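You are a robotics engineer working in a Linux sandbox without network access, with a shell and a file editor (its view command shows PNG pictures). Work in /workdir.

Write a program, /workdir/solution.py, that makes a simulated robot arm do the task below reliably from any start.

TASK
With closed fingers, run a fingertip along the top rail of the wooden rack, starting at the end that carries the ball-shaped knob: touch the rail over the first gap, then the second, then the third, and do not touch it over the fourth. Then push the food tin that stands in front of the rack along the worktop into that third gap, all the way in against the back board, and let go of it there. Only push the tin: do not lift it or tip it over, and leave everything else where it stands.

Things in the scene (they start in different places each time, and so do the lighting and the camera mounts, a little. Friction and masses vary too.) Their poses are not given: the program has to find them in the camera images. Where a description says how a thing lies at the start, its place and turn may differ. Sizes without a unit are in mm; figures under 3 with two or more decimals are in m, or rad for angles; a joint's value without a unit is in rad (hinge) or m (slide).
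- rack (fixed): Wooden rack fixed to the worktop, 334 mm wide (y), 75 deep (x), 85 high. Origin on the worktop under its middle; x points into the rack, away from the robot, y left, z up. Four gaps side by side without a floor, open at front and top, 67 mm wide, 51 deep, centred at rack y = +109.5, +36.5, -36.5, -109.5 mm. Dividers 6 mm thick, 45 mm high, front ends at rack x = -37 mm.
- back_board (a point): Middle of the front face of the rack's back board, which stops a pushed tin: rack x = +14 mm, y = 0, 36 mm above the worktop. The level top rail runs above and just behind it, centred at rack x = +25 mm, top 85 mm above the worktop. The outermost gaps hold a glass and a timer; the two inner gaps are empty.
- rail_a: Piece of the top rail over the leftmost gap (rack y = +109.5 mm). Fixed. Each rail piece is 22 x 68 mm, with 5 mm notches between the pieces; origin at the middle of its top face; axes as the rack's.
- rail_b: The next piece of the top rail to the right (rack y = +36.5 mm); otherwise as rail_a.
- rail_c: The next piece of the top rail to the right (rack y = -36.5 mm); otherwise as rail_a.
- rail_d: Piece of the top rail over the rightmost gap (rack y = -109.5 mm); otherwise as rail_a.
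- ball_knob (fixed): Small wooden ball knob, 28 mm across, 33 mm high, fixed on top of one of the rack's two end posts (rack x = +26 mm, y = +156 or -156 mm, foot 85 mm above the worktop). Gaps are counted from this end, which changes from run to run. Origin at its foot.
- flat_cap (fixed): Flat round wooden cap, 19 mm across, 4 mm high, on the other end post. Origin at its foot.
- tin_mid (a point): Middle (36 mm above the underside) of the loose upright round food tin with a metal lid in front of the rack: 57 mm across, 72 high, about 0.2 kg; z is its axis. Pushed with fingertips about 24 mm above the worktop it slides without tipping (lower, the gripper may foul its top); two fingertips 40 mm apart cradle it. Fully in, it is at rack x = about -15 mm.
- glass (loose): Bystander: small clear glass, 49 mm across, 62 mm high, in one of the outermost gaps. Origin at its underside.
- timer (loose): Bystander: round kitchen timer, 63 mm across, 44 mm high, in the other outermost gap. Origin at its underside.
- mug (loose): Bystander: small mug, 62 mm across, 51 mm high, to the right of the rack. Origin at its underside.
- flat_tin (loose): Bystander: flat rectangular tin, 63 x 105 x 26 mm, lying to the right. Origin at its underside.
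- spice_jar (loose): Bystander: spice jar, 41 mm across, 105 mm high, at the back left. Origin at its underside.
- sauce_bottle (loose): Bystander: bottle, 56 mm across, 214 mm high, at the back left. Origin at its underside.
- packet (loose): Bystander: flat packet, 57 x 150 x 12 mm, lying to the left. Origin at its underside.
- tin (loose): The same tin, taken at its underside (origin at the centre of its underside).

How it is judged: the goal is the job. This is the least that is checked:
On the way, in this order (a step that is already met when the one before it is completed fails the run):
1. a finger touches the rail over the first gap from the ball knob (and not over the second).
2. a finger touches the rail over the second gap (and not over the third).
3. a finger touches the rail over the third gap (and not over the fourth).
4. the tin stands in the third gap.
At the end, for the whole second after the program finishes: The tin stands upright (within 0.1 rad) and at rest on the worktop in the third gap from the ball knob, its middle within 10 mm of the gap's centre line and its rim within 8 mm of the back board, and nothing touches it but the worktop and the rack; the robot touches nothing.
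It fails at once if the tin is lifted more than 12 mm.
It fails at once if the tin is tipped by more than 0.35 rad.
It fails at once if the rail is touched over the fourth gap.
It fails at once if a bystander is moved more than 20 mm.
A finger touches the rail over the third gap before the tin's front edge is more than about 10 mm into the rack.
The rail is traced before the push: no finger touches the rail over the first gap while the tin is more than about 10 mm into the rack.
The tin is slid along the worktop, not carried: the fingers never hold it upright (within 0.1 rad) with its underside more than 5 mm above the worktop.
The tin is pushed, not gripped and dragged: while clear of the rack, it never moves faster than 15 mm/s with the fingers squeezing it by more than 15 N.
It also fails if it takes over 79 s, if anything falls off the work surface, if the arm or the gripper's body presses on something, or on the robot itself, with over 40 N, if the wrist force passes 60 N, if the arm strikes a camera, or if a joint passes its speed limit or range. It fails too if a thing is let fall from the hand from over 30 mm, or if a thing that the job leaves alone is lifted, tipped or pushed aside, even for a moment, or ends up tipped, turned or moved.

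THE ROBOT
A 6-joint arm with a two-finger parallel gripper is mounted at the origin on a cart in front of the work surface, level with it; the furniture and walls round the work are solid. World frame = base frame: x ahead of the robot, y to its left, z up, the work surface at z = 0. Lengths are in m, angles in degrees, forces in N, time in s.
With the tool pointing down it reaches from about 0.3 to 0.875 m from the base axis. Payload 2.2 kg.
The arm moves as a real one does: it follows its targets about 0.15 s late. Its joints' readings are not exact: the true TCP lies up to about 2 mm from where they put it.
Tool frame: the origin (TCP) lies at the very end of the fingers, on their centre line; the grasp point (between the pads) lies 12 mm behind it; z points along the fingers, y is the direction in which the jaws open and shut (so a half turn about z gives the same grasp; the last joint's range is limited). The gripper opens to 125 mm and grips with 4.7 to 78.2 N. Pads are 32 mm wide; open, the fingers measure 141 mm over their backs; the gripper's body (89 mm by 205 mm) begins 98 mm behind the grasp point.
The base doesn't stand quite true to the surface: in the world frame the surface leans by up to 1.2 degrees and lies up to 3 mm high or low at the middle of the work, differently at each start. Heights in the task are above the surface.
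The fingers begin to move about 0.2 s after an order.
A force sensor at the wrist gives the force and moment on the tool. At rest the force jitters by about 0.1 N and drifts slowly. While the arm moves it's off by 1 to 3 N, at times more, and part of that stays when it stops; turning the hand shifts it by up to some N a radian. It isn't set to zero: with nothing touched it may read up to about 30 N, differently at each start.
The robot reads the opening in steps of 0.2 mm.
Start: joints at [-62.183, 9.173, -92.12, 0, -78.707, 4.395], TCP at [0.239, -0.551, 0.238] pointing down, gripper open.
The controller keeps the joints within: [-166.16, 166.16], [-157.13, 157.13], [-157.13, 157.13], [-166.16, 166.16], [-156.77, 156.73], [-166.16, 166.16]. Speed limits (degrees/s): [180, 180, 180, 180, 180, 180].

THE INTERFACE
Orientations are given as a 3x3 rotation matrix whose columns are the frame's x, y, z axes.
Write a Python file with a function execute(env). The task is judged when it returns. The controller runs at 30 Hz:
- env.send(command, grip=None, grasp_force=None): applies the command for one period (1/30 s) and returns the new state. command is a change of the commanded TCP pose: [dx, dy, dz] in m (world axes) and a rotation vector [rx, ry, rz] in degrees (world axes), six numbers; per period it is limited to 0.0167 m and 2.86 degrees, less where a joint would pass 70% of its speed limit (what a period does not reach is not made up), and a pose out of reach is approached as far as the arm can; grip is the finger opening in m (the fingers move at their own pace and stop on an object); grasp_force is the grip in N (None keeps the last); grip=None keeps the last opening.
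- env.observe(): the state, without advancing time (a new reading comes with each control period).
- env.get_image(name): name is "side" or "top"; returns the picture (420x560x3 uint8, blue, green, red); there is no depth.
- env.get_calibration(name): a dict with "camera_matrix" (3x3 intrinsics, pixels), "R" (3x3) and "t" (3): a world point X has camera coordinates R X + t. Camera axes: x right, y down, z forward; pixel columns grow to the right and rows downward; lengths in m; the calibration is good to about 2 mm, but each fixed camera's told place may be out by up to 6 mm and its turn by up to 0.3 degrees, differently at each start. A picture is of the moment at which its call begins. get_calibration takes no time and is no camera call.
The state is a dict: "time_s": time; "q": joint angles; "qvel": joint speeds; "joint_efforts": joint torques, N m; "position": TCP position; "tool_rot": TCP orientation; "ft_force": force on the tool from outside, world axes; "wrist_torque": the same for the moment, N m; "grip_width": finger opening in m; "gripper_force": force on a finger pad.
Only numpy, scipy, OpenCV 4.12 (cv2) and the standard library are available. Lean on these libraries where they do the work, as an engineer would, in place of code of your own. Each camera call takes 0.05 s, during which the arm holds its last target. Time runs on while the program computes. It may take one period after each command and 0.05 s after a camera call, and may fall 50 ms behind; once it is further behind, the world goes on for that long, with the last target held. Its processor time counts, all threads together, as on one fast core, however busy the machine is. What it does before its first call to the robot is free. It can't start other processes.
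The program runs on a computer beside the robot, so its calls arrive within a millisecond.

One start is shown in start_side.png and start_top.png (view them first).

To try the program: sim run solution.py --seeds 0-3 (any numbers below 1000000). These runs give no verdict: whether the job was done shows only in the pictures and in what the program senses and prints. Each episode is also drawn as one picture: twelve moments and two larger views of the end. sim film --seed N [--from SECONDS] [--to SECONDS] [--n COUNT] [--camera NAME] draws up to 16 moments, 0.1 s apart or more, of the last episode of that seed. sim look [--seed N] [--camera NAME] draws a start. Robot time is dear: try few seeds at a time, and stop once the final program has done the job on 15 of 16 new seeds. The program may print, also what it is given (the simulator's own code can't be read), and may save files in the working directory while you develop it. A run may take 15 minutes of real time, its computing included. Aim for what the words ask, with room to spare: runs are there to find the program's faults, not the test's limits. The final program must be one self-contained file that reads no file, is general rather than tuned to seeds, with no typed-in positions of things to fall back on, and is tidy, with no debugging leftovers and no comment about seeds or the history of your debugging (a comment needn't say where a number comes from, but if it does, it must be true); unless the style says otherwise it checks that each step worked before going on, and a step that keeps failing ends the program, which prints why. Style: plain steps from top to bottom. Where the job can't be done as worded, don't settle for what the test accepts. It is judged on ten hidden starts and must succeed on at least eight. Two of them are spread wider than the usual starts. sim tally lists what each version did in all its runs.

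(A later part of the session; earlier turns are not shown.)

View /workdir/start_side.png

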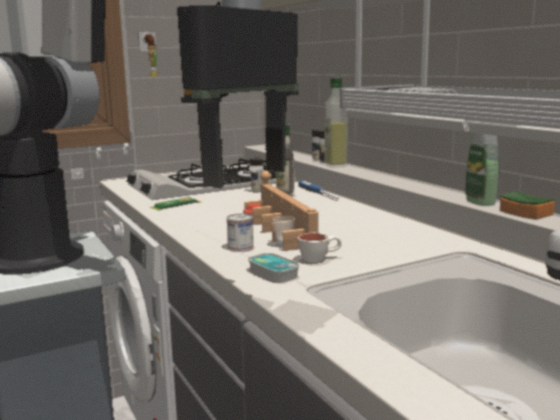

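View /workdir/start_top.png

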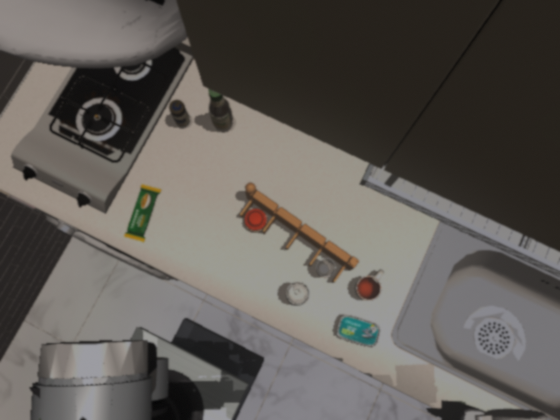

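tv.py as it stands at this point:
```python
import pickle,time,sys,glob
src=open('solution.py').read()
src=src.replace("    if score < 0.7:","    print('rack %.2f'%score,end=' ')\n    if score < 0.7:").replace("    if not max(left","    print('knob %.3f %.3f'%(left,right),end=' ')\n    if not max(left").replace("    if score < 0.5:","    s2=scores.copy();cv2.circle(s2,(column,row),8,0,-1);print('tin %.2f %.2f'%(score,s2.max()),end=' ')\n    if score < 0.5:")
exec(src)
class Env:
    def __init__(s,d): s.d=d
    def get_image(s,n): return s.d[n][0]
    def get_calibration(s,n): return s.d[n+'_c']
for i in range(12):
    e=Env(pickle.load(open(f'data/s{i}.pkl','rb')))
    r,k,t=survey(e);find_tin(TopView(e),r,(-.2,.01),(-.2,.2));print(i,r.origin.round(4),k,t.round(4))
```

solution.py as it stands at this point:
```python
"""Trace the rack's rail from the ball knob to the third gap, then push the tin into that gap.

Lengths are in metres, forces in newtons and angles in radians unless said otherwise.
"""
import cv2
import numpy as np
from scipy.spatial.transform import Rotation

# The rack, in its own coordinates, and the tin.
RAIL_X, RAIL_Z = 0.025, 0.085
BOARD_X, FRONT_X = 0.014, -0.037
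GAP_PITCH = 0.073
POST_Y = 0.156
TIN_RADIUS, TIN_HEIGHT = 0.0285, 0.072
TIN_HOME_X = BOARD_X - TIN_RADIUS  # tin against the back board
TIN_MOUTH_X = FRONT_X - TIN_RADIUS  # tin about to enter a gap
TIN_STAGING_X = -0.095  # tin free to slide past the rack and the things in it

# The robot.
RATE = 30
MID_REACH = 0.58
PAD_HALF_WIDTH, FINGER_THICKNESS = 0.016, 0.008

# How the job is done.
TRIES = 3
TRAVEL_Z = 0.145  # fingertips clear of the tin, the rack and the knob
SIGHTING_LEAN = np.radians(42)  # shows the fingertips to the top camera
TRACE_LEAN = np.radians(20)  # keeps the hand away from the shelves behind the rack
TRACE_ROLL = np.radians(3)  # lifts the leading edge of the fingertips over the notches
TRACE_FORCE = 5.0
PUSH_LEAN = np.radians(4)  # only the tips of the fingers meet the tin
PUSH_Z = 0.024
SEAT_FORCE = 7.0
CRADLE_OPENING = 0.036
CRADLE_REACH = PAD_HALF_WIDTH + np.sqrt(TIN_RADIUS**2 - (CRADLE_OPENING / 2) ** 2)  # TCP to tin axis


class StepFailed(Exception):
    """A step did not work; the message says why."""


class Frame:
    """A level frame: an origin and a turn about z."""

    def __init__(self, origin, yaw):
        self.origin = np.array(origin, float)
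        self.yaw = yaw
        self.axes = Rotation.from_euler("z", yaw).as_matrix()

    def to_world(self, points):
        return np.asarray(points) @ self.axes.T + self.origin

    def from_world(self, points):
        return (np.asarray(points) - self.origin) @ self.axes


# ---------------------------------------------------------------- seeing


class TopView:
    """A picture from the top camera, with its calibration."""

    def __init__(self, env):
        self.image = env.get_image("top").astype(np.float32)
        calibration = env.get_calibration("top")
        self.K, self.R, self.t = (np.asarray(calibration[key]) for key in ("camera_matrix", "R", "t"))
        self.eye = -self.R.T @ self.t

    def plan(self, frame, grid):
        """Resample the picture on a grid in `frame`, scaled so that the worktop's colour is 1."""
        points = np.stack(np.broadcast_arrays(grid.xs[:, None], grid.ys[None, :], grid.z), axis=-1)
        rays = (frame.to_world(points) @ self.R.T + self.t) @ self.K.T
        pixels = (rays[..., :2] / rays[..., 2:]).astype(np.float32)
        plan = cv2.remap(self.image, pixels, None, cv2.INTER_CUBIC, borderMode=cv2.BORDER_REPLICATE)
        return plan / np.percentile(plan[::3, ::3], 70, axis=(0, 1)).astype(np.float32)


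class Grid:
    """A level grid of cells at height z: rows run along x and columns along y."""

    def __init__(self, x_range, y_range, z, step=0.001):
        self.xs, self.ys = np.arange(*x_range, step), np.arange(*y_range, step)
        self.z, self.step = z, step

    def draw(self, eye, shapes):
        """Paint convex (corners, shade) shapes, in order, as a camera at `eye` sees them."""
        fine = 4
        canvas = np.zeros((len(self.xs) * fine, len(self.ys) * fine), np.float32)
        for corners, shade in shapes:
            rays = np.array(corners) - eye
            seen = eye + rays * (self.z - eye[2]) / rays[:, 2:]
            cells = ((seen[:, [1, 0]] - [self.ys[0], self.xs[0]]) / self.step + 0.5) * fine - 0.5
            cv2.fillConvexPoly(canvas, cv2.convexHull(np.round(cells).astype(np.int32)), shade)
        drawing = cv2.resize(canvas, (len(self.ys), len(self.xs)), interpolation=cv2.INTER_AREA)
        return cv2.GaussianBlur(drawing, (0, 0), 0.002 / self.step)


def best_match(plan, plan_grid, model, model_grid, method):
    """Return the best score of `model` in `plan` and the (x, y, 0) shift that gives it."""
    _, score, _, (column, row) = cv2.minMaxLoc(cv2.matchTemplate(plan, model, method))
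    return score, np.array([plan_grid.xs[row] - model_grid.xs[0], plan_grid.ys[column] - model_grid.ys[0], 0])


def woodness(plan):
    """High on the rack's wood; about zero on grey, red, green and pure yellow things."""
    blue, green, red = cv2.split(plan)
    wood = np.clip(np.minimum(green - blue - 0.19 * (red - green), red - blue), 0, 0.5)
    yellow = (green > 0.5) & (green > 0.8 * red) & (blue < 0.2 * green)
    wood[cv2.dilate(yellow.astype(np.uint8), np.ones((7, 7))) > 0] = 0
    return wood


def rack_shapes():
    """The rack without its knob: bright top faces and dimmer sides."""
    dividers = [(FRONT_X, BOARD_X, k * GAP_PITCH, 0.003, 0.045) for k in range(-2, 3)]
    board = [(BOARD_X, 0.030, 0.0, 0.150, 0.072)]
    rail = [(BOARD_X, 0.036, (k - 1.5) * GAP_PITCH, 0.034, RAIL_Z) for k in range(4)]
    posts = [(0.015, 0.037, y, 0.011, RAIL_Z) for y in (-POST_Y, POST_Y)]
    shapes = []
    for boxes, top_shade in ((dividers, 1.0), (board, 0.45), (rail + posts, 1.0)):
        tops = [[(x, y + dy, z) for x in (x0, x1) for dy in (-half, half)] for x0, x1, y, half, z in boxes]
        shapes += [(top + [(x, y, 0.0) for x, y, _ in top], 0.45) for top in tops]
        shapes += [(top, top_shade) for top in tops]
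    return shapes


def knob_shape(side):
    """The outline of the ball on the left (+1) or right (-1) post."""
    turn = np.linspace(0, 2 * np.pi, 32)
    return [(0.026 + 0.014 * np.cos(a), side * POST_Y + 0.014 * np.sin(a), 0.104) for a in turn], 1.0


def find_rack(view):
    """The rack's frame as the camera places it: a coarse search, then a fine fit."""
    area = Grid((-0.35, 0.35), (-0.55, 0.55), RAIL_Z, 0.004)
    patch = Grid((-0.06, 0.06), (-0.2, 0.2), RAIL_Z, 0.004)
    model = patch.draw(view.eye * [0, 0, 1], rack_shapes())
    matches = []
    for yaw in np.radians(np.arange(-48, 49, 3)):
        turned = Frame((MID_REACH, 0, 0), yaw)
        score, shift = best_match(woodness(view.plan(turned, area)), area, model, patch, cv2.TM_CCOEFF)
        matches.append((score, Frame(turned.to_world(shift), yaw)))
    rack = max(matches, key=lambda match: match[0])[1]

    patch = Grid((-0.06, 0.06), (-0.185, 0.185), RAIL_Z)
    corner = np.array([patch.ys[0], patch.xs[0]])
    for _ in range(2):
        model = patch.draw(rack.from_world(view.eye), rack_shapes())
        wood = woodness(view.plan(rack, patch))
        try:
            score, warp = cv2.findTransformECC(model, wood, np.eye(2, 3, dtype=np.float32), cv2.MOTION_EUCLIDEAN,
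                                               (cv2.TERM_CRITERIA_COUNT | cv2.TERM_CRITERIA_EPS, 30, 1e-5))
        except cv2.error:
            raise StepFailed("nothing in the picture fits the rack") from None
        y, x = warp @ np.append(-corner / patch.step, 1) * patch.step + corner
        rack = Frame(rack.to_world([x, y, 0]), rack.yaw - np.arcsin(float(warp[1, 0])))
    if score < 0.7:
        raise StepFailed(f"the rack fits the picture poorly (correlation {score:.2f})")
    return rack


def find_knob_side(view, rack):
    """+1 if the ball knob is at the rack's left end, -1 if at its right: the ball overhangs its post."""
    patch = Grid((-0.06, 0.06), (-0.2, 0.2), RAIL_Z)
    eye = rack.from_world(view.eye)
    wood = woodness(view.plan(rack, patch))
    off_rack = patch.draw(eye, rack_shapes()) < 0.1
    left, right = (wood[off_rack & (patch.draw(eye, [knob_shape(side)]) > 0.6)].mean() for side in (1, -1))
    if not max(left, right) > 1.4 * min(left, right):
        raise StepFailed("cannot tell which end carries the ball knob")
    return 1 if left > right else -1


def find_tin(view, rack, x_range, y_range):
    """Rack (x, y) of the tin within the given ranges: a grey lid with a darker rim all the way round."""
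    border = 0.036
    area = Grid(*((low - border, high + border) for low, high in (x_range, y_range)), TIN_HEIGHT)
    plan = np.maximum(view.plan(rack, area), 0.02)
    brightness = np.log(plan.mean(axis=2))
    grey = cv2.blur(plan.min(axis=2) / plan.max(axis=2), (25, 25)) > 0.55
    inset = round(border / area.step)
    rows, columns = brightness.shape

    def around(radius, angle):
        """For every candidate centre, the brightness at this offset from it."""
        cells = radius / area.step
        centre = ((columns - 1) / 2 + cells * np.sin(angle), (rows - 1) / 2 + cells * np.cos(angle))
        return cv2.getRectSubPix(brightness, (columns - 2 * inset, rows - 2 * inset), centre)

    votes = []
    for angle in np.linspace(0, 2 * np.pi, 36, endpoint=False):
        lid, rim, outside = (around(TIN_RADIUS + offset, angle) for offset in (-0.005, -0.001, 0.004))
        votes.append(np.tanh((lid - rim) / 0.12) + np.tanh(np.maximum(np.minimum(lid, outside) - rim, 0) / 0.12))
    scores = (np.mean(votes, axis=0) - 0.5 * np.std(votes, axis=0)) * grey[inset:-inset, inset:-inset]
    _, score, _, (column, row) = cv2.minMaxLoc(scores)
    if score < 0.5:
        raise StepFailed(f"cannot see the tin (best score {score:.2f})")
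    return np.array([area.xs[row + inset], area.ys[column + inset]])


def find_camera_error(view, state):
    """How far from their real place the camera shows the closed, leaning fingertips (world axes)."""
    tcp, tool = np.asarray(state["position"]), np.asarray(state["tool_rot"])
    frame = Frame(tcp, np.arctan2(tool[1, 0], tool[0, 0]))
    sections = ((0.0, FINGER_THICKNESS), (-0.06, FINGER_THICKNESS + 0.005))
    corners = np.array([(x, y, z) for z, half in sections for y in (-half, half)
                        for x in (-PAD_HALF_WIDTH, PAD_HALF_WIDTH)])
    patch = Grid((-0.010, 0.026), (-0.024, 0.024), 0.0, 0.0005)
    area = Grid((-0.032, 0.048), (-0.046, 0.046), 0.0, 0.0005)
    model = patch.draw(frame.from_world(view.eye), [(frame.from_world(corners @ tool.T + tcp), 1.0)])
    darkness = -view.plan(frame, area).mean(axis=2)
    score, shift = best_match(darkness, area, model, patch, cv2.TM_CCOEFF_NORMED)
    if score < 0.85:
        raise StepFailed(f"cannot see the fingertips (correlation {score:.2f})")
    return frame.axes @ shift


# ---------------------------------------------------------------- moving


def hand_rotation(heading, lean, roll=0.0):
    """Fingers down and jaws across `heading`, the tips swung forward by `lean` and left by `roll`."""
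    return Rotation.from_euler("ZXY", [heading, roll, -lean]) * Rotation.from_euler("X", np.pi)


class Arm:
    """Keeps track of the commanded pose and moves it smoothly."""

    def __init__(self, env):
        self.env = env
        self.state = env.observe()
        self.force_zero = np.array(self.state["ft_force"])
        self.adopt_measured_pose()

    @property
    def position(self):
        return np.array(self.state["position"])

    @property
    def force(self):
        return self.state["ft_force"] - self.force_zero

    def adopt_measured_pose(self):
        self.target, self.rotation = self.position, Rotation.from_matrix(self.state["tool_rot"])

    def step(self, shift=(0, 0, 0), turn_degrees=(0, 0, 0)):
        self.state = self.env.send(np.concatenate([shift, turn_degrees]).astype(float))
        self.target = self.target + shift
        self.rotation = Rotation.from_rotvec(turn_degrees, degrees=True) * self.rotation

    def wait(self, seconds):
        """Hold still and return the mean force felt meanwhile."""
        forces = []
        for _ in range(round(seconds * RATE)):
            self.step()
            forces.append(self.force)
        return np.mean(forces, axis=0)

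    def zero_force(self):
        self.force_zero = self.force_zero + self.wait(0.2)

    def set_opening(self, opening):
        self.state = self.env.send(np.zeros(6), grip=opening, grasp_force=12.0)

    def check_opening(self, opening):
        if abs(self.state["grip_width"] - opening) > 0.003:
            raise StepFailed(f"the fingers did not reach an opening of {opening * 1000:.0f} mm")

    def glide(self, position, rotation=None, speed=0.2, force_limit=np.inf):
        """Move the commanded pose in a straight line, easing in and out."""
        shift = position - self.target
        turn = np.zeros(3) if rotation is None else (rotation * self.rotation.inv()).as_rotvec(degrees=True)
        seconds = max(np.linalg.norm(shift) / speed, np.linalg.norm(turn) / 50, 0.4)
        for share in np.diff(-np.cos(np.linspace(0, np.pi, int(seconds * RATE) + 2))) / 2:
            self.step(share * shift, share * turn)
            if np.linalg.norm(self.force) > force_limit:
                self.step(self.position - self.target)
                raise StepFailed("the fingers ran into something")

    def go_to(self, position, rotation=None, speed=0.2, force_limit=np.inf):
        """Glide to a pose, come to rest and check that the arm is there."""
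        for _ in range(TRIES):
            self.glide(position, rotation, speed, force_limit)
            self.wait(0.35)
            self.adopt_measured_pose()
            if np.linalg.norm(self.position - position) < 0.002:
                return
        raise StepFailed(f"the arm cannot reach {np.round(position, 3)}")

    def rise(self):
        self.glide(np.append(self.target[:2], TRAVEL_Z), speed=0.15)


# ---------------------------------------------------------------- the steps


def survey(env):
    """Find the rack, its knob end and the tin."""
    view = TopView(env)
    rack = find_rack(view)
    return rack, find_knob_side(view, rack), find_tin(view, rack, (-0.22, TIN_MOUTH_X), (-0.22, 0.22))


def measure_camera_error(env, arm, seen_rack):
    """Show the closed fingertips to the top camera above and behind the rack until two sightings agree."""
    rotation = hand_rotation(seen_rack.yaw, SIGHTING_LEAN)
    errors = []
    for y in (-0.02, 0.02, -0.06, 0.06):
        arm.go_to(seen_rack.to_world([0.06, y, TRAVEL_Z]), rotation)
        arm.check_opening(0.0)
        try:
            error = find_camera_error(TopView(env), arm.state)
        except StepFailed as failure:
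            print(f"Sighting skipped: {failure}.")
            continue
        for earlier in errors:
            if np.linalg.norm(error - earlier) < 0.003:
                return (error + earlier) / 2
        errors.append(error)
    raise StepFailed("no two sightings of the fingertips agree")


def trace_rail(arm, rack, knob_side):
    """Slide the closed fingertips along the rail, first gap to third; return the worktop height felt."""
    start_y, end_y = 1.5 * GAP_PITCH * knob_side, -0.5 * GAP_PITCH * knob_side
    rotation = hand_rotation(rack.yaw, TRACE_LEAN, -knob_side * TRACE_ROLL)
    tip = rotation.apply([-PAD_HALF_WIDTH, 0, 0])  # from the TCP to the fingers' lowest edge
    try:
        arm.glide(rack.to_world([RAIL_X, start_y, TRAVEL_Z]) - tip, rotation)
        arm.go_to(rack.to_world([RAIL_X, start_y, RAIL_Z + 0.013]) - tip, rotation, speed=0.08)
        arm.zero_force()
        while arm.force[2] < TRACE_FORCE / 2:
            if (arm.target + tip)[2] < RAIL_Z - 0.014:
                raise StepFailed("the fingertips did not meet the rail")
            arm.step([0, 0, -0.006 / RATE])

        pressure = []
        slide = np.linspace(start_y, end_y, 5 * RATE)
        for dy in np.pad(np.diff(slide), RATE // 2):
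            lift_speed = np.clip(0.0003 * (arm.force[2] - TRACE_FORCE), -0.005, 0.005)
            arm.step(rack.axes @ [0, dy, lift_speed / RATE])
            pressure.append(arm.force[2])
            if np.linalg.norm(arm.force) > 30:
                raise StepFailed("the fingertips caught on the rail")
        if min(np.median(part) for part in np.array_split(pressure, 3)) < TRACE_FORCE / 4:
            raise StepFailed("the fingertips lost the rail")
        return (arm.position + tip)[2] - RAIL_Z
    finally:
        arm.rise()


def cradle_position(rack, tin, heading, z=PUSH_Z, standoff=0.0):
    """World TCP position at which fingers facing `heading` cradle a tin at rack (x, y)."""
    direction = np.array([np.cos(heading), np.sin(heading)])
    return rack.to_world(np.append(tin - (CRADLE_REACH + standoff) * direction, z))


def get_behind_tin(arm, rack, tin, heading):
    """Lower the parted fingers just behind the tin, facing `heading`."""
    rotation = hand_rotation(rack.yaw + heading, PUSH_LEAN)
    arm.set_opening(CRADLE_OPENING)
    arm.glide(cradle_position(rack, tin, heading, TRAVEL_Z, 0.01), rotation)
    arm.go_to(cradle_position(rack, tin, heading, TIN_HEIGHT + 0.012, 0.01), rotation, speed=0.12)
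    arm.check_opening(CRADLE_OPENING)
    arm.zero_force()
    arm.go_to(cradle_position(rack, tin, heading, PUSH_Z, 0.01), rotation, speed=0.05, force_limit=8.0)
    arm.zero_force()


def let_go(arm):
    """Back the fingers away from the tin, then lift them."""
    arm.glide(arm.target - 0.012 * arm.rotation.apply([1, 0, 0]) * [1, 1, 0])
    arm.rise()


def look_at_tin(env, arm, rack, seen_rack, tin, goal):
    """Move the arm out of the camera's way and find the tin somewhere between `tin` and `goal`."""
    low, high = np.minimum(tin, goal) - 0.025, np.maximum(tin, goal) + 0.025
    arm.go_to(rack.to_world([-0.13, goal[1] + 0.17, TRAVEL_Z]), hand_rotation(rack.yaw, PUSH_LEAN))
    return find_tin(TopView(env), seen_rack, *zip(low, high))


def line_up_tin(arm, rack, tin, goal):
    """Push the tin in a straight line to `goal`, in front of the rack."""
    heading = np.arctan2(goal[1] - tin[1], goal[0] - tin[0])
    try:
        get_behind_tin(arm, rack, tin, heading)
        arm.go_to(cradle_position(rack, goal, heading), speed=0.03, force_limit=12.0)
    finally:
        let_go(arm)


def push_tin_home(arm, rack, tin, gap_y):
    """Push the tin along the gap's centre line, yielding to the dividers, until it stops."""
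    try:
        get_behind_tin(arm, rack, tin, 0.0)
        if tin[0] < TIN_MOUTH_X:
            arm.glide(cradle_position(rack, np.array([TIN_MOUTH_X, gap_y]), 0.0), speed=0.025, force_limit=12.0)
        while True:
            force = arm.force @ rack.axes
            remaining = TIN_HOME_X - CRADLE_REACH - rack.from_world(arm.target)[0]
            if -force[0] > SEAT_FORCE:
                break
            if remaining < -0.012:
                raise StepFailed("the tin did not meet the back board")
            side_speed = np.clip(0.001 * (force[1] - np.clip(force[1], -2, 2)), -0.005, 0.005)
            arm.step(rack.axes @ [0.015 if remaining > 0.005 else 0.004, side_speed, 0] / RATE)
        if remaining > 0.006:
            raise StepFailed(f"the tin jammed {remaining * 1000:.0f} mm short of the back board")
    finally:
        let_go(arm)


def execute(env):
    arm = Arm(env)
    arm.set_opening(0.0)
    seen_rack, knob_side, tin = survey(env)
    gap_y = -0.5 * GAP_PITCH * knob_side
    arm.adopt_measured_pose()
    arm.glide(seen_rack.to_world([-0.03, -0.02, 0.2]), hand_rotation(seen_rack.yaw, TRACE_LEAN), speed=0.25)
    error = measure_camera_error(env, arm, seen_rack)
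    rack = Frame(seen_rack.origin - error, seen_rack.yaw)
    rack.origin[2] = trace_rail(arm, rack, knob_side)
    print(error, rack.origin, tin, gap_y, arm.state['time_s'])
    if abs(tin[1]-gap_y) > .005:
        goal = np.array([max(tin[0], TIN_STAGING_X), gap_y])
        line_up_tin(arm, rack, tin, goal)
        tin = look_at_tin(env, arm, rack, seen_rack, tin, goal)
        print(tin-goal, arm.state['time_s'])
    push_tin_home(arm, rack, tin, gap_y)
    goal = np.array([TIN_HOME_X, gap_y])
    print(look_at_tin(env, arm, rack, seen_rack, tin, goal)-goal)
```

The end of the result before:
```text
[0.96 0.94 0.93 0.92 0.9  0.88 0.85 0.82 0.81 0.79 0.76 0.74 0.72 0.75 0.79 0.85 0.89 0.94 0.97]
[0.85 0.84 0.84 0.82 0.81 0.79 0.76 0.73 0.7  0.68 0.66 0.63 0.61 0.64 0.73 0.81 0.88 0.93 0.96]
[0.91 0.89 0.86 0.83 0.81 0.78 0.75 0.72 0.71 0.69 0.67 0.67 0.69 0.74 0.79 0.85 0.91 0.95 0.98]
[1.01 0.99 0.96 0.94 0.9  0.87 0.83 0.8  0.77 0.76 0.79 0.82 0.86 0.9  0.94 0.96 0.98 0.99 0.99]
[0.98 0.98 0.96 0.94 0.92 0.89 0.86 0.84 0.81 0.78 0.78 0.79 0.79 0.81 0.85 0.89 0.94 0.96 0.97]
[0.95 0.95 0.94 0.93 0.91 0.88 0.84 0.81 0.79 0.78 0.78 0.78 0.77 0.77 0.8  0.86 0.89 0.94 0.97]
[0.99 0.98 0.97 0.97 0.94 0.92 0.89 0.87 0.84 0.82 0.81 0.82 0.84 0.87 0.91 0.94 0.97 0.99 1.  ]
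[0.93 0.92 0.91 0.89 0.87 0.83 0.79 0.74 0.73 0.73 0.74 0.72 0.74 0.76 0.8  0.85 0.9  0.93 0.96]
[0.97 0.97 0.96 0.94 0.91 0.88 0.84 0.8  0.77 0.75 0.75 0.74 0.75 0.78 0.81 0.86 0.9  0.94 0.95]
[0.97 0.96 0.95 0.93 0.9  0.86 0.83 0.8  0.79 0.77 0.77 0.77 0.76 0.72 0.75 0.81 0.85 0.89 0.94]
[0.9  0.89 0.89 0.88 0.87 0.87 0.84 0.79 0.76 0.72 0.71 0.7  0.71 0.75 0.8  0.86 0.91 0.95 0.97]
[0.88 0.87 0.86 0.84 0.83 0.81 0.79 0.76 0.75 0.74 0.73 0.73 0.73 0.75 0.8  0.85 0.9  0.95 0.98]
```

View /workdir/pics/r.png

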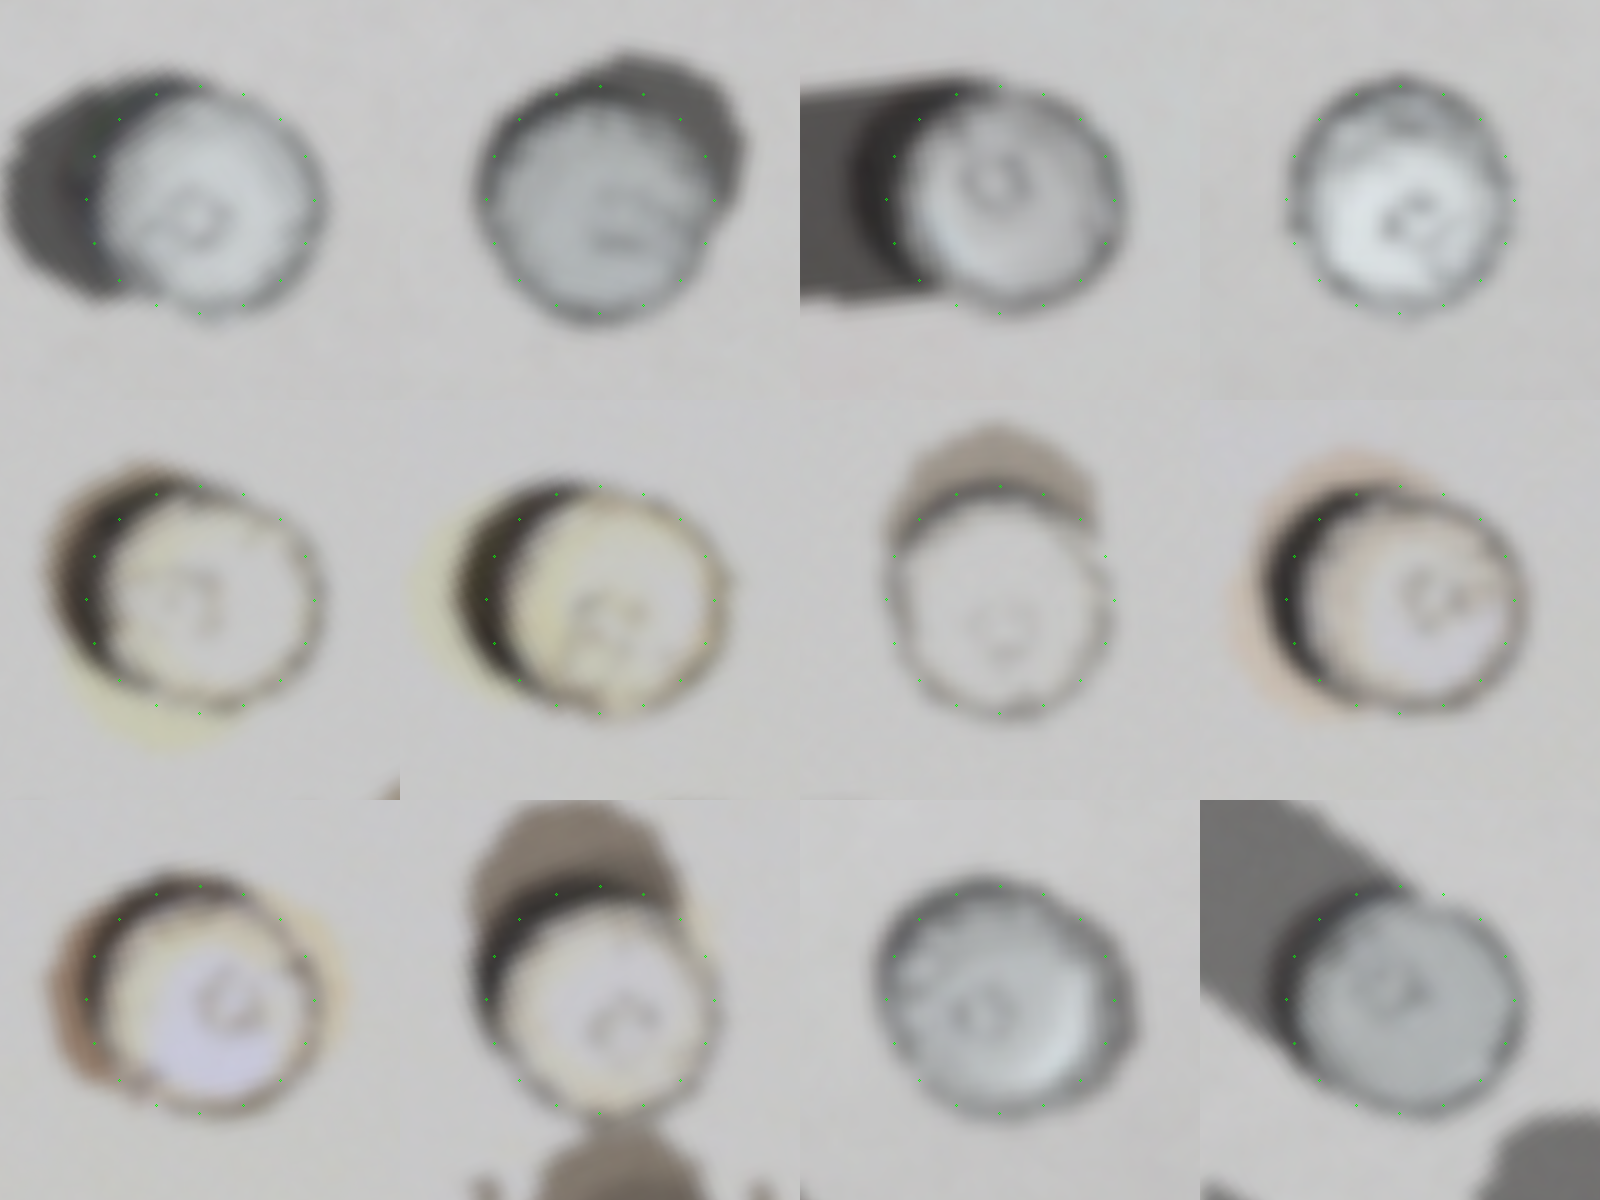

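```bash
cd /workdir; sed -i 's/for offset in (-0.005, -0.001, 0.004)/for offset in (-0.007, -0.001, 0.005)/; s/score < 0.5:/score < 0.35:/' solution.py tv.py; sed -i 's/score < 0.5:/score < 0.35:/g' tv.py; python3 tv.py
cat > mkdbg.py <<'E'
src=open('solution.py').read()
src=src.replace("    if score < 0.7:","    print('rack %.2f'%score,rack.origin.round(3),round(np.degrees(rack.yaw)),end=' ')\n    if score < 0.7:").replace("    if not max(left","    print('knob %.3f %.3f'%(left,right))\n    if not max(left").replace("    if score < 0.35:","    s2=scores.copy();cv2.circle(s2,(column,row),8,0,-1);print('tin %.2f %.2f at %.4f %.4f'%(score,s2.max(),area.xs[row+inset],area.ys[column+inset]))\n    if score < 0.35:")
src=src.replace("    if score < 0.85:","    print('tips %.3f'%score,shift.round(4))\n    if score < 0.85:")
src=src.replace("        if min(np.median(part)","        print('pressure',np.percentile(pressure,[0,5,25,50,75,100]).round(1),'end force',(arm.force@rack.axes).round(1))\n        if min(np.median(part)")
src=src.replace("        if remaining > 0.006:","        print('remaining %.4f'%remaining,force.round(1),'dy %.4f'%(rack.from_world(arm.position)[1]-gap_y))\n        if remaining > 0.006:")
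src+='''
_ex=execute
def execute(env):
    import pickle,time
    L=[];I=[]
    class W:
        observe=staticmethod(env.observe);get_calibration=staticmethod(env.get_calibration)
        def send(s,c,**k):
            st=env.send(c,**k);L.append(np.r_[st['time_s'],c[:3],st['position'],st['ft_force'],st['q'],st['grip_width']]);return st
        def get_image(s,n):
            I.append(env.get_image(n));return I[-1]
    try:_ex(W())
    finally:
        L=np.array(L);print('q range',L[:,10:16].min(0).round(),L[:,10:16].max(0).round())
        pickle.dump((L,I,env.get_calibration('top')),open('/workdir/data/r_%d.pkl'%time.time_ns(),'wb'))
'''
open('dbg.py','w').write(src)
E
python3 mkdbg.py; sim run dbg.py --seeds 1
```

```text
rack 0.97 knob 0.007 0.104 tin 1.15 0.26 tin 1.15 0.64 0 [0.6033 0.0458 0.    ] -1 [-0.115  0.03 ]
rack 0.98 knob 0.012 0.126 tin 1.44 0.16 tin 1.44 0.73 1 [0.553  0.0049 0.    ] -1 [-0.115 -0.003]
rack 0.96 knob 0.008 0.109 tin 1.04 0.28 tin 1.04 0.93 2 [0.5488 0.045  0.    ] -1 [-0.107  0.073]
rack 0.97 knob 0.013 0.087 tin 1.20 0.14 tin 1.20 0.48 3 [ 0.5203 -0.0722  0.    ] -1 [-0.1   -0.041]
rack 0.96 knob 0.003 0.134 tin 1.39 0.24 tin 1.39 0.59 4 [0.5464 0.0401 0.    ] -1 [-0.101  0.03 ]
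rack 0.94 knob 0.141 0.009 tin 1.47 0.24 tin 1.47 0.55 5 [0.5055 0.0617 0.    ] 1 [-0.111  0.071]
rack 0.94 knob 0.111 0.014 tin 1.25 0.16 tin 1.25 0.54 6 [ 0.5544 -0.0661  0.    ] 1 [-0.116 -0.064]
rack 0.95 knob 0.015 0.117 tin 1.42 0.22 tin 1.42 0.53 7 [0.5345 0.0674 0.    ] -1 [-0.113  0.017]
rack 0.94 knob 0.146 0.013 tin 1.64 0.30 tin 1.64 0.59 8 [0.5445 0.0591 0.    ] 1 [-0.115 -0.03 ]
rack 0.94 knob 0.108 0.003 tin 1.36 0.20 tin 1.36 0.60 9 [ 0.5858 -0.0379  0.    ] 1 [-0.105  0.094]
rack 0.97 knob 0.008 0.125 tin 1.46 0.26 tin 1.46 0.52 10 [ 0.5695 -0.023   0.    ] -1 [-0.102 -0.038]
rack 0.92 knob 0.153 0.007 tin 1.05 0.29 tin 1.05 1.05 11 [0.5303 0.025  0.    ] 1 [-0.113  0.006]
seed 1: ran (40.78 s, 0.26 s of it while the program computed)
  peaks (forces smoothed over 0.04 s; joint_speed as a share of its limit): {'wrist_N': 9.18, 'joint_speed': 0.67}
  printed:
    rack 0.97 [0.553 0.005 0.   ] 9 knob 0.012 0.133
    tin 1.43 0.17 at -0.1150 -0.0030
    tips 0.975 [-0.006   0.0065  0.    ]
    tips 0.982 [-0.006  0.006  0.   ]
    pressure [2.1 4.2 5.1 5.4 5.8 8.8] end force [ 0.  -6.   5.2]
    [-0.00693065  0.00519892  0.        ] [ 5.59756736e-01 -3.16612404e-04  2.34129321e-04] [-0.115 -0.003] 0.0365 16.475
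    tin 1.39 0.22 at -0.0970 0.0350
    [-0.002  -0.0015] 25.7083
    remaining -0.0027 [-7.4  0.1  4.8] dy 0.0002
    tin 1.02 0.95 at -0.0200 0.0380
    [-0.0055  0.0015]
    q range [ -62.  -23. -138.   -2.  -79.  -82.] [ 32.  10. -93.  23. -17.  23.]
seed 1 drawn, picture: /workdir/pics/film_14_1.png
1 run
```

View /workdir/pics/film_14_1.png

```bash
cd /workdir; cat > pl.py <<'E'
import pickle,glob,sys
from solution import *
class Env:
    def __init__(s,i,c): s.get_image=lambda n:i;s.get_calibration=lambda n:c
rows=[]
for f in sorted(glob.glob('data/r_*'))[-int(sys.argv[1]):]:
    L,I,c=pickle.load(open(f,'rb'));r=find_rack(TopView(Env(I[0],c)))
    T=[np.clip(TopView(Env(i,c)).plan(r,Grid((-.15,.15),(-.09,.09),.072,.00075))*200,0,255).astype(np.uint8)[::-1,::-1][:400] for i in (I[1],I[-2],I[-1])]
    P=np.full((400,1200,3),255,np.uint8);F=(L[:,7:10]-np.median(L[:,7:10],0))@r.axes
    x=L[:,0]/L[-1,0]*1200
    for g in range(-10,11,5):cv2.line(P,(0,200-g*15),(1200,200-g*15),(220,220,220))
    for k,col in enumerate([(0,0,255),(0,160,0),(255,0,0)]):cv2.polylines(P,[np.c_[x,200-F[:,k]*15].astype(np.int32)],False,col)
    cv2.polylines(P,[np.c_[x,400-L[:,6]*700].astype(np.int32)],False,(0,0,0))
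    rows.append(np.hstack(T+[P]))
cv2.imwrite('pics/r.png',np.vstack(rows))
E
python3 pl.py 1
```

View /workdir/pics/r.png

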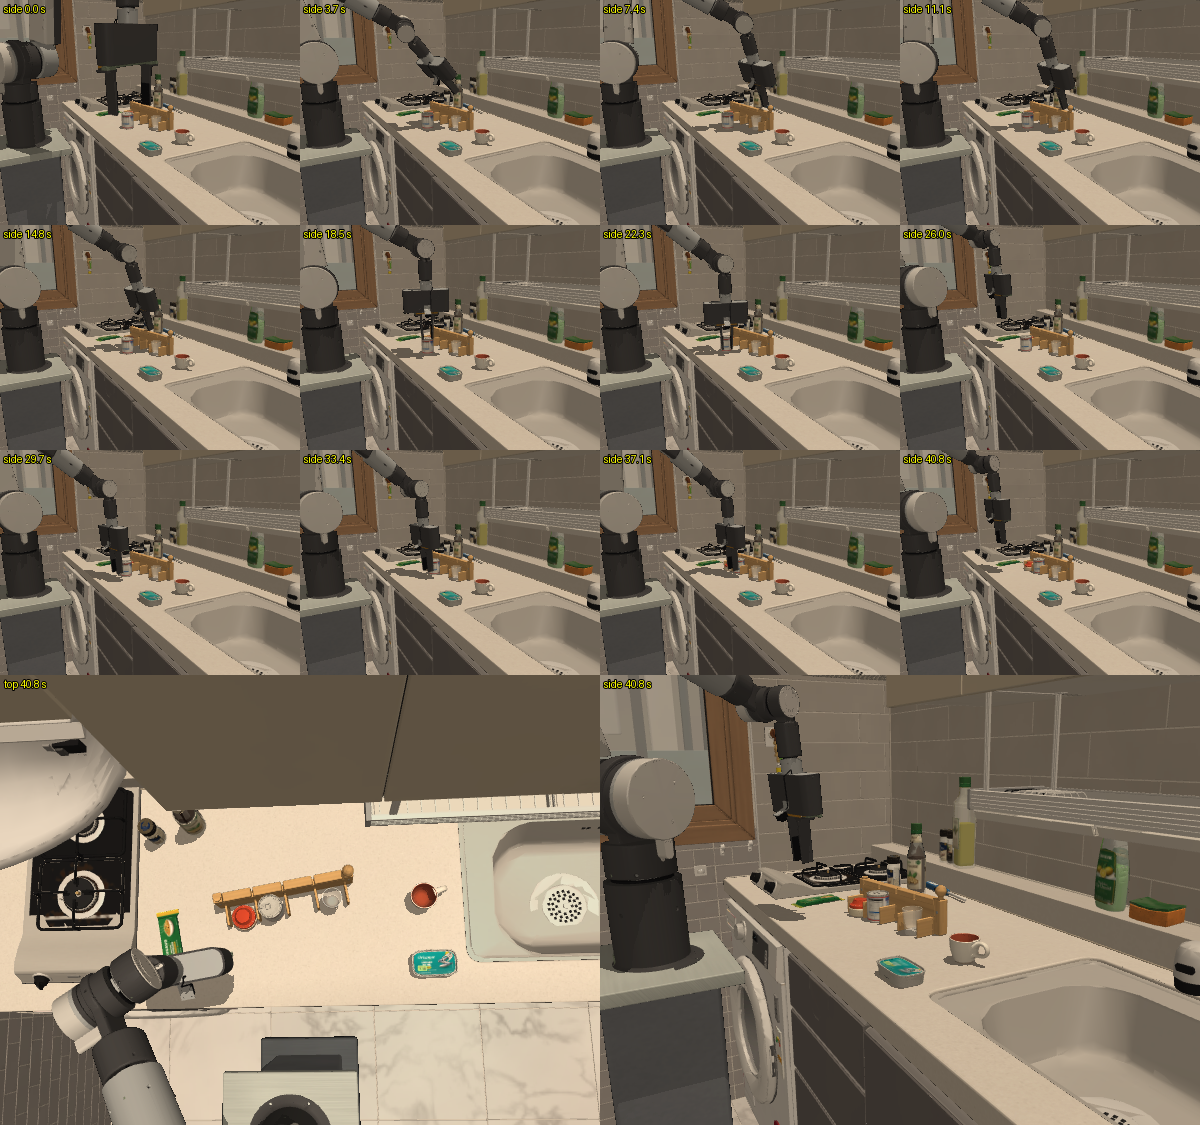

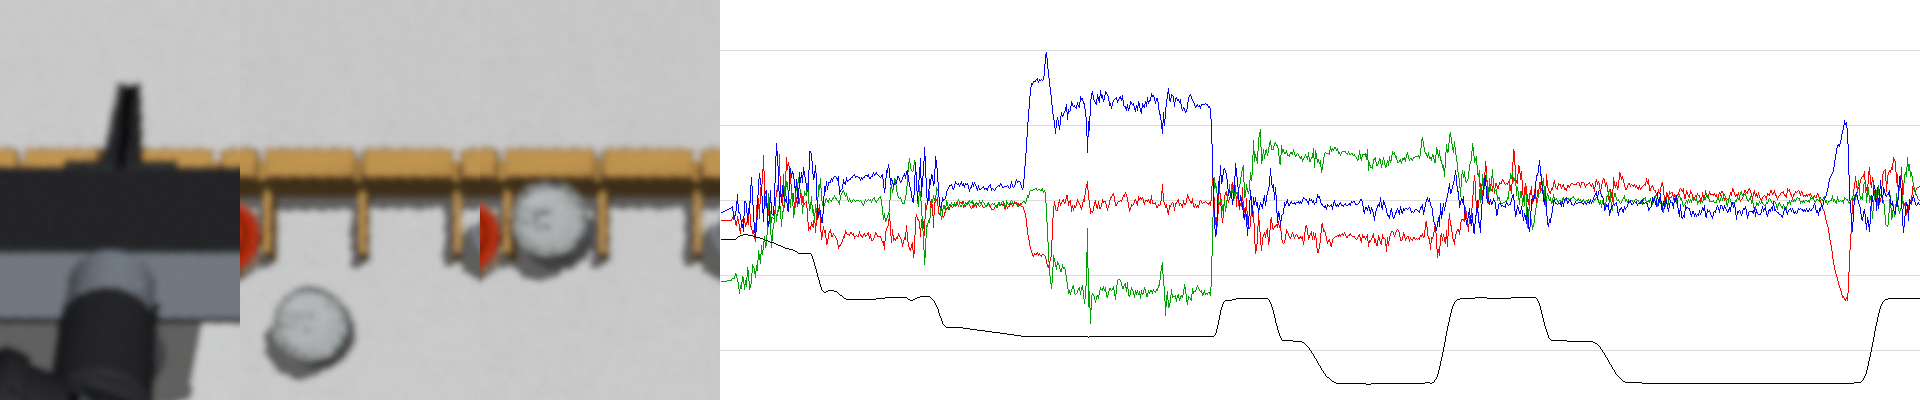

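```bash
cd /workdir; python3 - <<'E'
s=open('solution.py').read()
s=s.replace("np.radians(42)","np.radians(38)")
s=s.replace("TRIES = 3\n","TRIES = 3\nLAST_PUSH_START_S = 62  # a push begun later might not end within the time allowed\n")
a=s.index('    arm.go_to(rack.to_world([-0.13, goal');b=s.index('def line_up_tin')
s=s[:a]+'''    for aside in (0.17, -0.28):
        arm.go_to(rack.to_world([-0.13, goal[1] + aside, TRAVEL_Z]), hand_rotation(rack.yaw, PUSH_LEAN))
        try:
            return find_tin(TopView(env), seen_rack, *zip(low, high))
        except StepFailed as failure:
            print(f"Setback: {failure}.")
    raise StepFailed("lost sight of the tin")


'''+s[b:]
s=s[:s.index('def execute')]+'''def retry(step, *arguments):
    """Return the result of a step, trying it again if it fails."""
    for _ in range(TRIES - 1):
        try:
            return step(*arguments)
        except StepFailed as failure:
            print(f"Setback: {failure}.")
    return step(*arguments)


def try_push(push, arm, *arguments):
    """Make one push and say whether it felt right."""
    if arm.state["time_s"] > LAST_PUSH_START_S:
        raise StepFailed("no time is left for another push")
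    try:
        push(arm, *arguments)
        return True
    except StepFailed as failure:
        print(f"Setback: {failure}.")
        return False
    finally:
        let_go(arm)


def do_job(env):
    # 1. Close the fingers and find the rack, its knob and the tin.
    arm = Arm(env)
    arm.set_opening(0.0)
    seen_rack, knob_side, tin = retry(survey, env)
    gap_y = -0.5 * GAP_PITCH * knob_side

    # 2. Bring the hand over the rack and take the camera's error out of the rack's position.
    arm.wait(0.2)
    arm.adopt_measured_pose()
    arm.glide(seen_rack.to_world([0.0, 0.0, 0.2]), hand_rotation(seen_rack.yaw, TRACE_LEAN))
    rack = Frame(seen_rack.origin - measure_camera_error(env, arm, seen_rack), seen_rack.yaw)

    # 3. Trace the rail, which also tells the worktop's height.
    rack.origin[2] = retry(trace_rail, arm, rack, knob_side)

    # 4. Push the tin across until it is seen on the third gap's centre line.
    pushes = 0
    while abs(tin[1] - gap_y) > 0.006:
        if pushes == TRIES:
            raise StepFailed("the tin will not line up with the gap")
        staging = np.array([max(tin[0], TIN_STAGING_X), gap_y])
        try_push(line_up_tin, arm, rack, tin, staging)
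        tin = look_at_tin(env, arm, rack, seen_rack, tin, staging)
        pushes += 1

    # 5. Push it in until it is both felt and seen to stand against the back board.
    home = np.array([TIN_HOME_X, gap_y])
    for _ in range(TRIES):
        seated = try_push(push_tin_home, arm, rack, tin, gap_y)
        tin = look_at_tin(env, arm, rack, seen_rack, tin, home)
        if seated and np.all(np.abs(tin - home) < (0.006, 0.008)):
            return
    raise StepFailed("the tin will not go all the way into the gap")


def execute(env):
    try:
        do_job(env)
        print("Done: the rail is traced and the tin stands in the third gap.")
    except StepFailed as failure:
        print(f"Stopped: {failure}.")
'''
a=s.index('def line_up_tin');b=s.index('def retry')
blk=s[a:b].replace("    try:\n","").replace("    finally:\n        let_go(arm)\n","")
blk='\n'.join(l[4:] if l.startswith(' '*8) else l for l in blk.split('\n'))
s=s[:a]+blk+s[b:]
open('solution.py','w').write(s)
E
python3 mkdbg.py; for s in 5 9 11; do sim run dbg.py --seeds $s; done; python3 pl.py 3
```

View /workdir/pics/r.png

```text
seed 5: ran (42.98 s, 0.23 s of it while the program computed)
  peaks (forces smoothed over 0.04 s; joint_speed as a share of its limit): {'wrist_N': 11.51, 'joint_speed': 0.5}
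  printed:
    rack 0.94 [0.506 0.062 0.   ] -5 knob 0.138 0.006
    tin 1.47 0.25 at -0.1110 0.0700
    tips 0.983 [-0.004  -0.0025  0.    ]
    tips 0.983 [-0.004  -0.0025  0.    ]
    pressure [0.5 2.2 2.9 3.6 4.7 9.3] end force [-0.6  4.   4.5]
    tin 1.50 0.30 at -0.0940 -0.0365
    tin 1.14 1.03 at -0.0170 -0.0385
    Done: the rail is traced and the tin stands in the third gap.
    q range [ -62.  -29. -144.  -38.  -79.    2.] [ 36.   9. -93.   2. -26. 123.]
seed 5 drawn, picture: /workdir/pics/film_15_5.png
1 run
seed 9: ran (44.54 s, 0.23 s of it while the program computed)
  peaks (forces smoothed over 0.04 s; joint_speed as a share of its limit): {'wrist_N': 13.14, 'joint_speed': 0.54}
  printed:
    rack 0.94 [ 0.586 -0.038  0.   ] 5 knob 0.108 0.003
    tin 1.37 0.19 at -0.1050 0.0940
    tips 0.959 [0.0045 0.001  0.    ]
    tips 0.969 [0.0045 0.0005 0.    ]
    pressure [3.7 4.5 5.7 6.1 7.3 9.7] end force [0.3 5.6 5.7]
    tin 1.29 0.52 at -0.0970 -0.0345
    tin 1.09 1.01 at -0.0200 -0.0355
    Done: the rail is traced and the tin stands in the third gap.
    q range [ -62.  -16. -130.  -10.  -79.  -24.] [ 20.  10. -93.  17. -22. 103.]
seed 9 drawn, picture: /workdir/pics/film_16_9.png
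1 run
seed 11: ran (41.8 s, 0.28 s of it while the program computed)
  peaks (forces smoothed over 0.04 s; joint_speed as a share of its limit): {'wrist_N': 11.87, 'joint_speed': 0.5}
  printed:
    rack 0.92 [0.53  0.025 0.   ] -10 knob 0.153 0.009
    tin 1.05 0.30 at -0.1130 0.0060
    tips 0.982 [-0.011 -0.004  0.   ]
    tips 0.980 [-0.011 -0.004  0.   ]
    pressure [3.2 4.1 5.4 5.8 6.  9.7] end force [-0.3  5.6  5.4]
    tin 1.05 0.20 at -0.0960 -0.0375
    tin 1.11 1.03 at -0.0200 -0.0355
    Done: the rail is traced and the tin stands in the third gap.
    q range [ -62.  -25. -142.  -39.  -79.    3.] [ 30.  10. -93.   2. -24. 103.]
seed 11 drawn, picture: /workdir/pics/film_17_11.png
1 run
```

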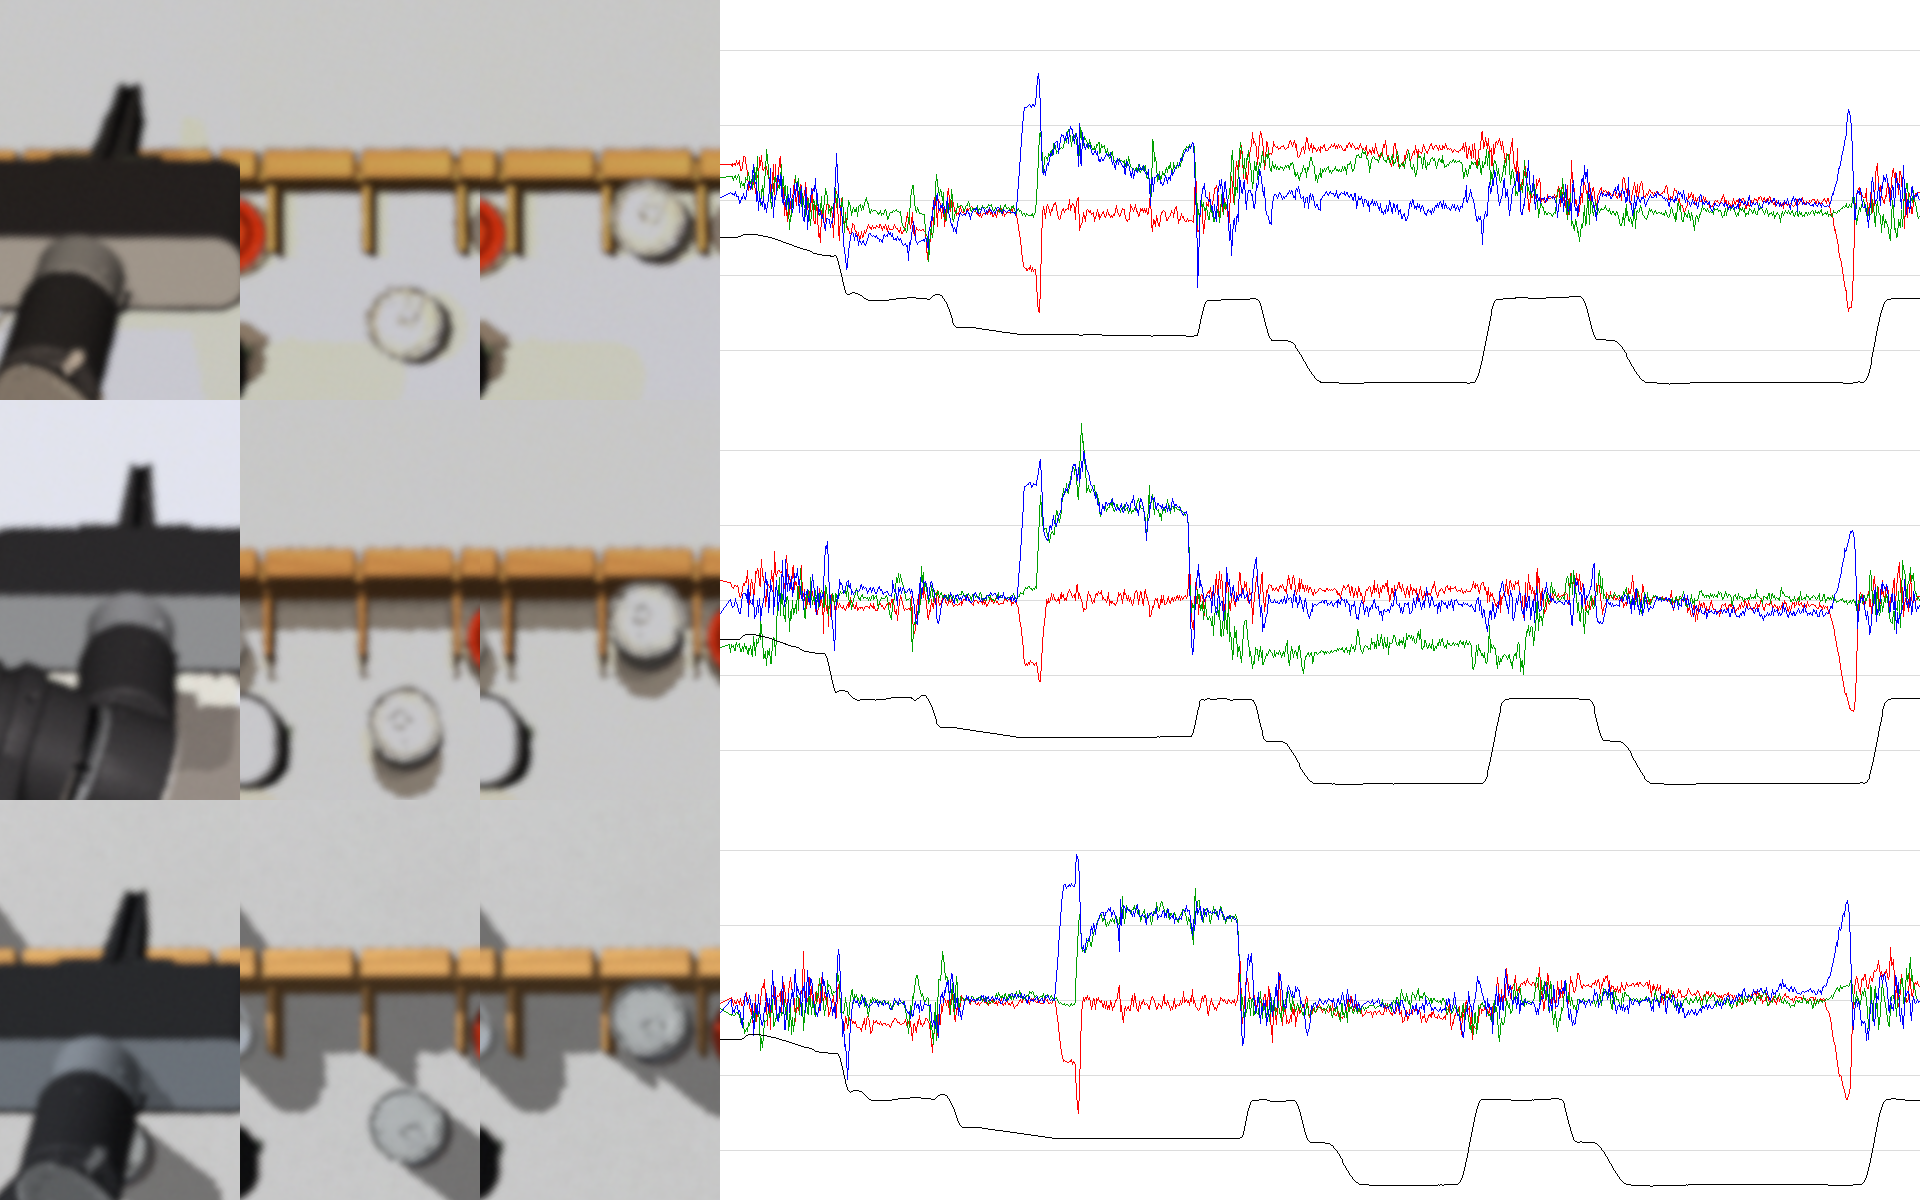

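```bash
cd /workdir; python3 - <<'E'
s=open('solution.py').read()
s=s.replace("0.0003 * (arm.force[2]","0.0006 * (arm.force[2]").replace("(0.17, -0.28)","(0.19, -0.28)")
a=s.index("    votes = []");b=s.index("def find_camera_error")
s=s[:a]+'''    votes, edges = [], []
    for angle in np.linspace(0, 2 * np.pi, 36, endpoint=False):
        lid, rim, outside = (around(TIN_RADIUS + offset, angle) for offset in (-0.007, -0.001, 0.005))
        votes.append(np.tanh((lid - rim) / 0.12) + np.tanh(np.maximum(np.minimum(lid, outside) - rim, 0) / 0.12))
        edges.append(np.tanh((lid - rim) / 0.2))
    scores = (np.mean(votes, axis=0) - 0.5 * np.std(votes, axis=0)) * grey[inset:-inset, inset:-inset]
    _, score, _, (column, row) = cv2.minMaxLoc(scores)
    if score < 0.35:
        raise StepFailed(f"cannot see the tin (best score {score:.2f})")

    # Shadows beside the tin shift that peak, so the lid's own edge settles the centre.
    nearby = cv2.circle(np.zeros(scores.shape, np.uint8), (column, row), round(0.009 / area.step), 1, cv2.FILLED)
    column, row = cv2.minMaxLoc(np.mean(edges, axis=0), nearby)[3]
    return np.array([area.xs[row + inset], area.ys[column + inset]])


'''+s[b:]
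s=s.replace("score < 0.35","score < 0.55")
open('solution.py','w').write(s)
E
sed -i 's/score < 0.35/score < 0.55/g' tv.py mkdbg.py
python3 - <<'E'
s=open('/workdir/mkdbg.py').read()
s=s.replace('''"        if remaining > 0.006:","        print''','''"    if remaining > 0.006:","    print''').replace('''\\n        if remaining''','''\\n    if remaining''')
s=s.replace("src+='''","""src=src.replace("    return np.array([area.xs[row","    print('   refined %.4f %.4f'%(area.xs[row+inset],area.ys[column+inset]))\\n    return np.array([area.xs[row")\nsrc+='''""")
open('/workdir/mkdbg.py','w').write(s)
E
python3 tv.py; cat > t3.py <<'E'
import pickle,glob,sys
from solution import *
class Env:
    def __init__(s,i,c): s.get_image=lambda n:i;s.get_calibration=lambda n:c
for f in sorted(glob.glob('data/r_*')):
    L,I,c=pickle.load(open(f,'rb'));r,k,t=survey(Env(I[0],c));g=-k*.0365
    print([(find_tin(TopView(Env(I[j],c)),r,(-.12,.01),(g-.025,g+.025))-[x,g]).round(4) for j,x in((-2,-.095),(-1,-.0145))])
E
python3 t3.py
```

```text
rack 0.97 knob 0.007 0.104 tin 1.15 0.26 tin 1.15 0.64 0 [0.6033 0.0458 0.    ] -1 [-0.115  0.03 ]
rack 0.98 knob 0.012 0.126 tin 1.44 0.16 tin 1.44 0.73 1 [0.553  0.0049 0.    ] -1 [-0.114 -0.003]
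rack 0.96 knob 0.008 0.109 tin 1.04 0.28 tin 1.04 0.93 2 [0.5488 0.045  0.    ] -1 [-0.107  0.074]
rack 0.97 knob 0.013 0.087 tin 1.20 0.14 tin 1.20 0.48 3 [ 0.5203 -0.0722  0.    ] -1 [-0.1   -0.041]
rack 0.96 knob 0.003 0.134 tin 1.39 0.24 tin 1.39 0.59 4 [0.5464 0.0401 0.    ] -1 [-0.1    0.031]
rack 0.94 knob 0.141 0.009 tin 1.47 0.24 tin 1.47 0.55 5 [0.5055 0.0617 0.    ] 1 [-0.111  0.071]
rack 0.94 knob 0.111 0.014 tin 1.25 0.16 tin 1.25 0.54 6 [ 0.5544 -0.0661  0.    ] 1 [-0.116 -0.064]
rack 0.95 knob 0.015 0.117 tin 1.42 0.22 tin 1.42 0.53 7 [0.5345 0.0674 0.    ] -1 [-0.113  0.018]
rack 0.94 knob 0.146 0.013 tin 1.64 0.30 tin 1.64 0.59 8 [0.5445 0.0591 0.    ] 1 [-0.115 -0.03 ]
rack 0.94 knob 0.108 0.003 tin 1.36 0.20 tin 1.36 0.60 9 [ 0.5858 -0.0379  0.    ] 1 [-0.104  0.095]
rack 0.97 knob 0.008 0.125 tin 1.46 0.26 tin 1.46 0.52 10 [ 0.5695 -0.023   0.    ] -1 [-0.103 -0.039]
rack 0.92 knob 0.153 0.007 tin 1.05 0.29 tin 1.05 1.05 11 [0.5303 0.025  0.    ] 1 [-0.113  0.007]
[array([-0.002, -0.001]), array([-0.0015,  0.002 ])]
[array([0.001, 0.   ]), array([-0.0005,  0.    ])]
[array([-0.001,  0.002]), array([-0.0015,  0.001 ])]
[array([-0.001, -0.001]), array([-0.0015,  0.    ])]
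```

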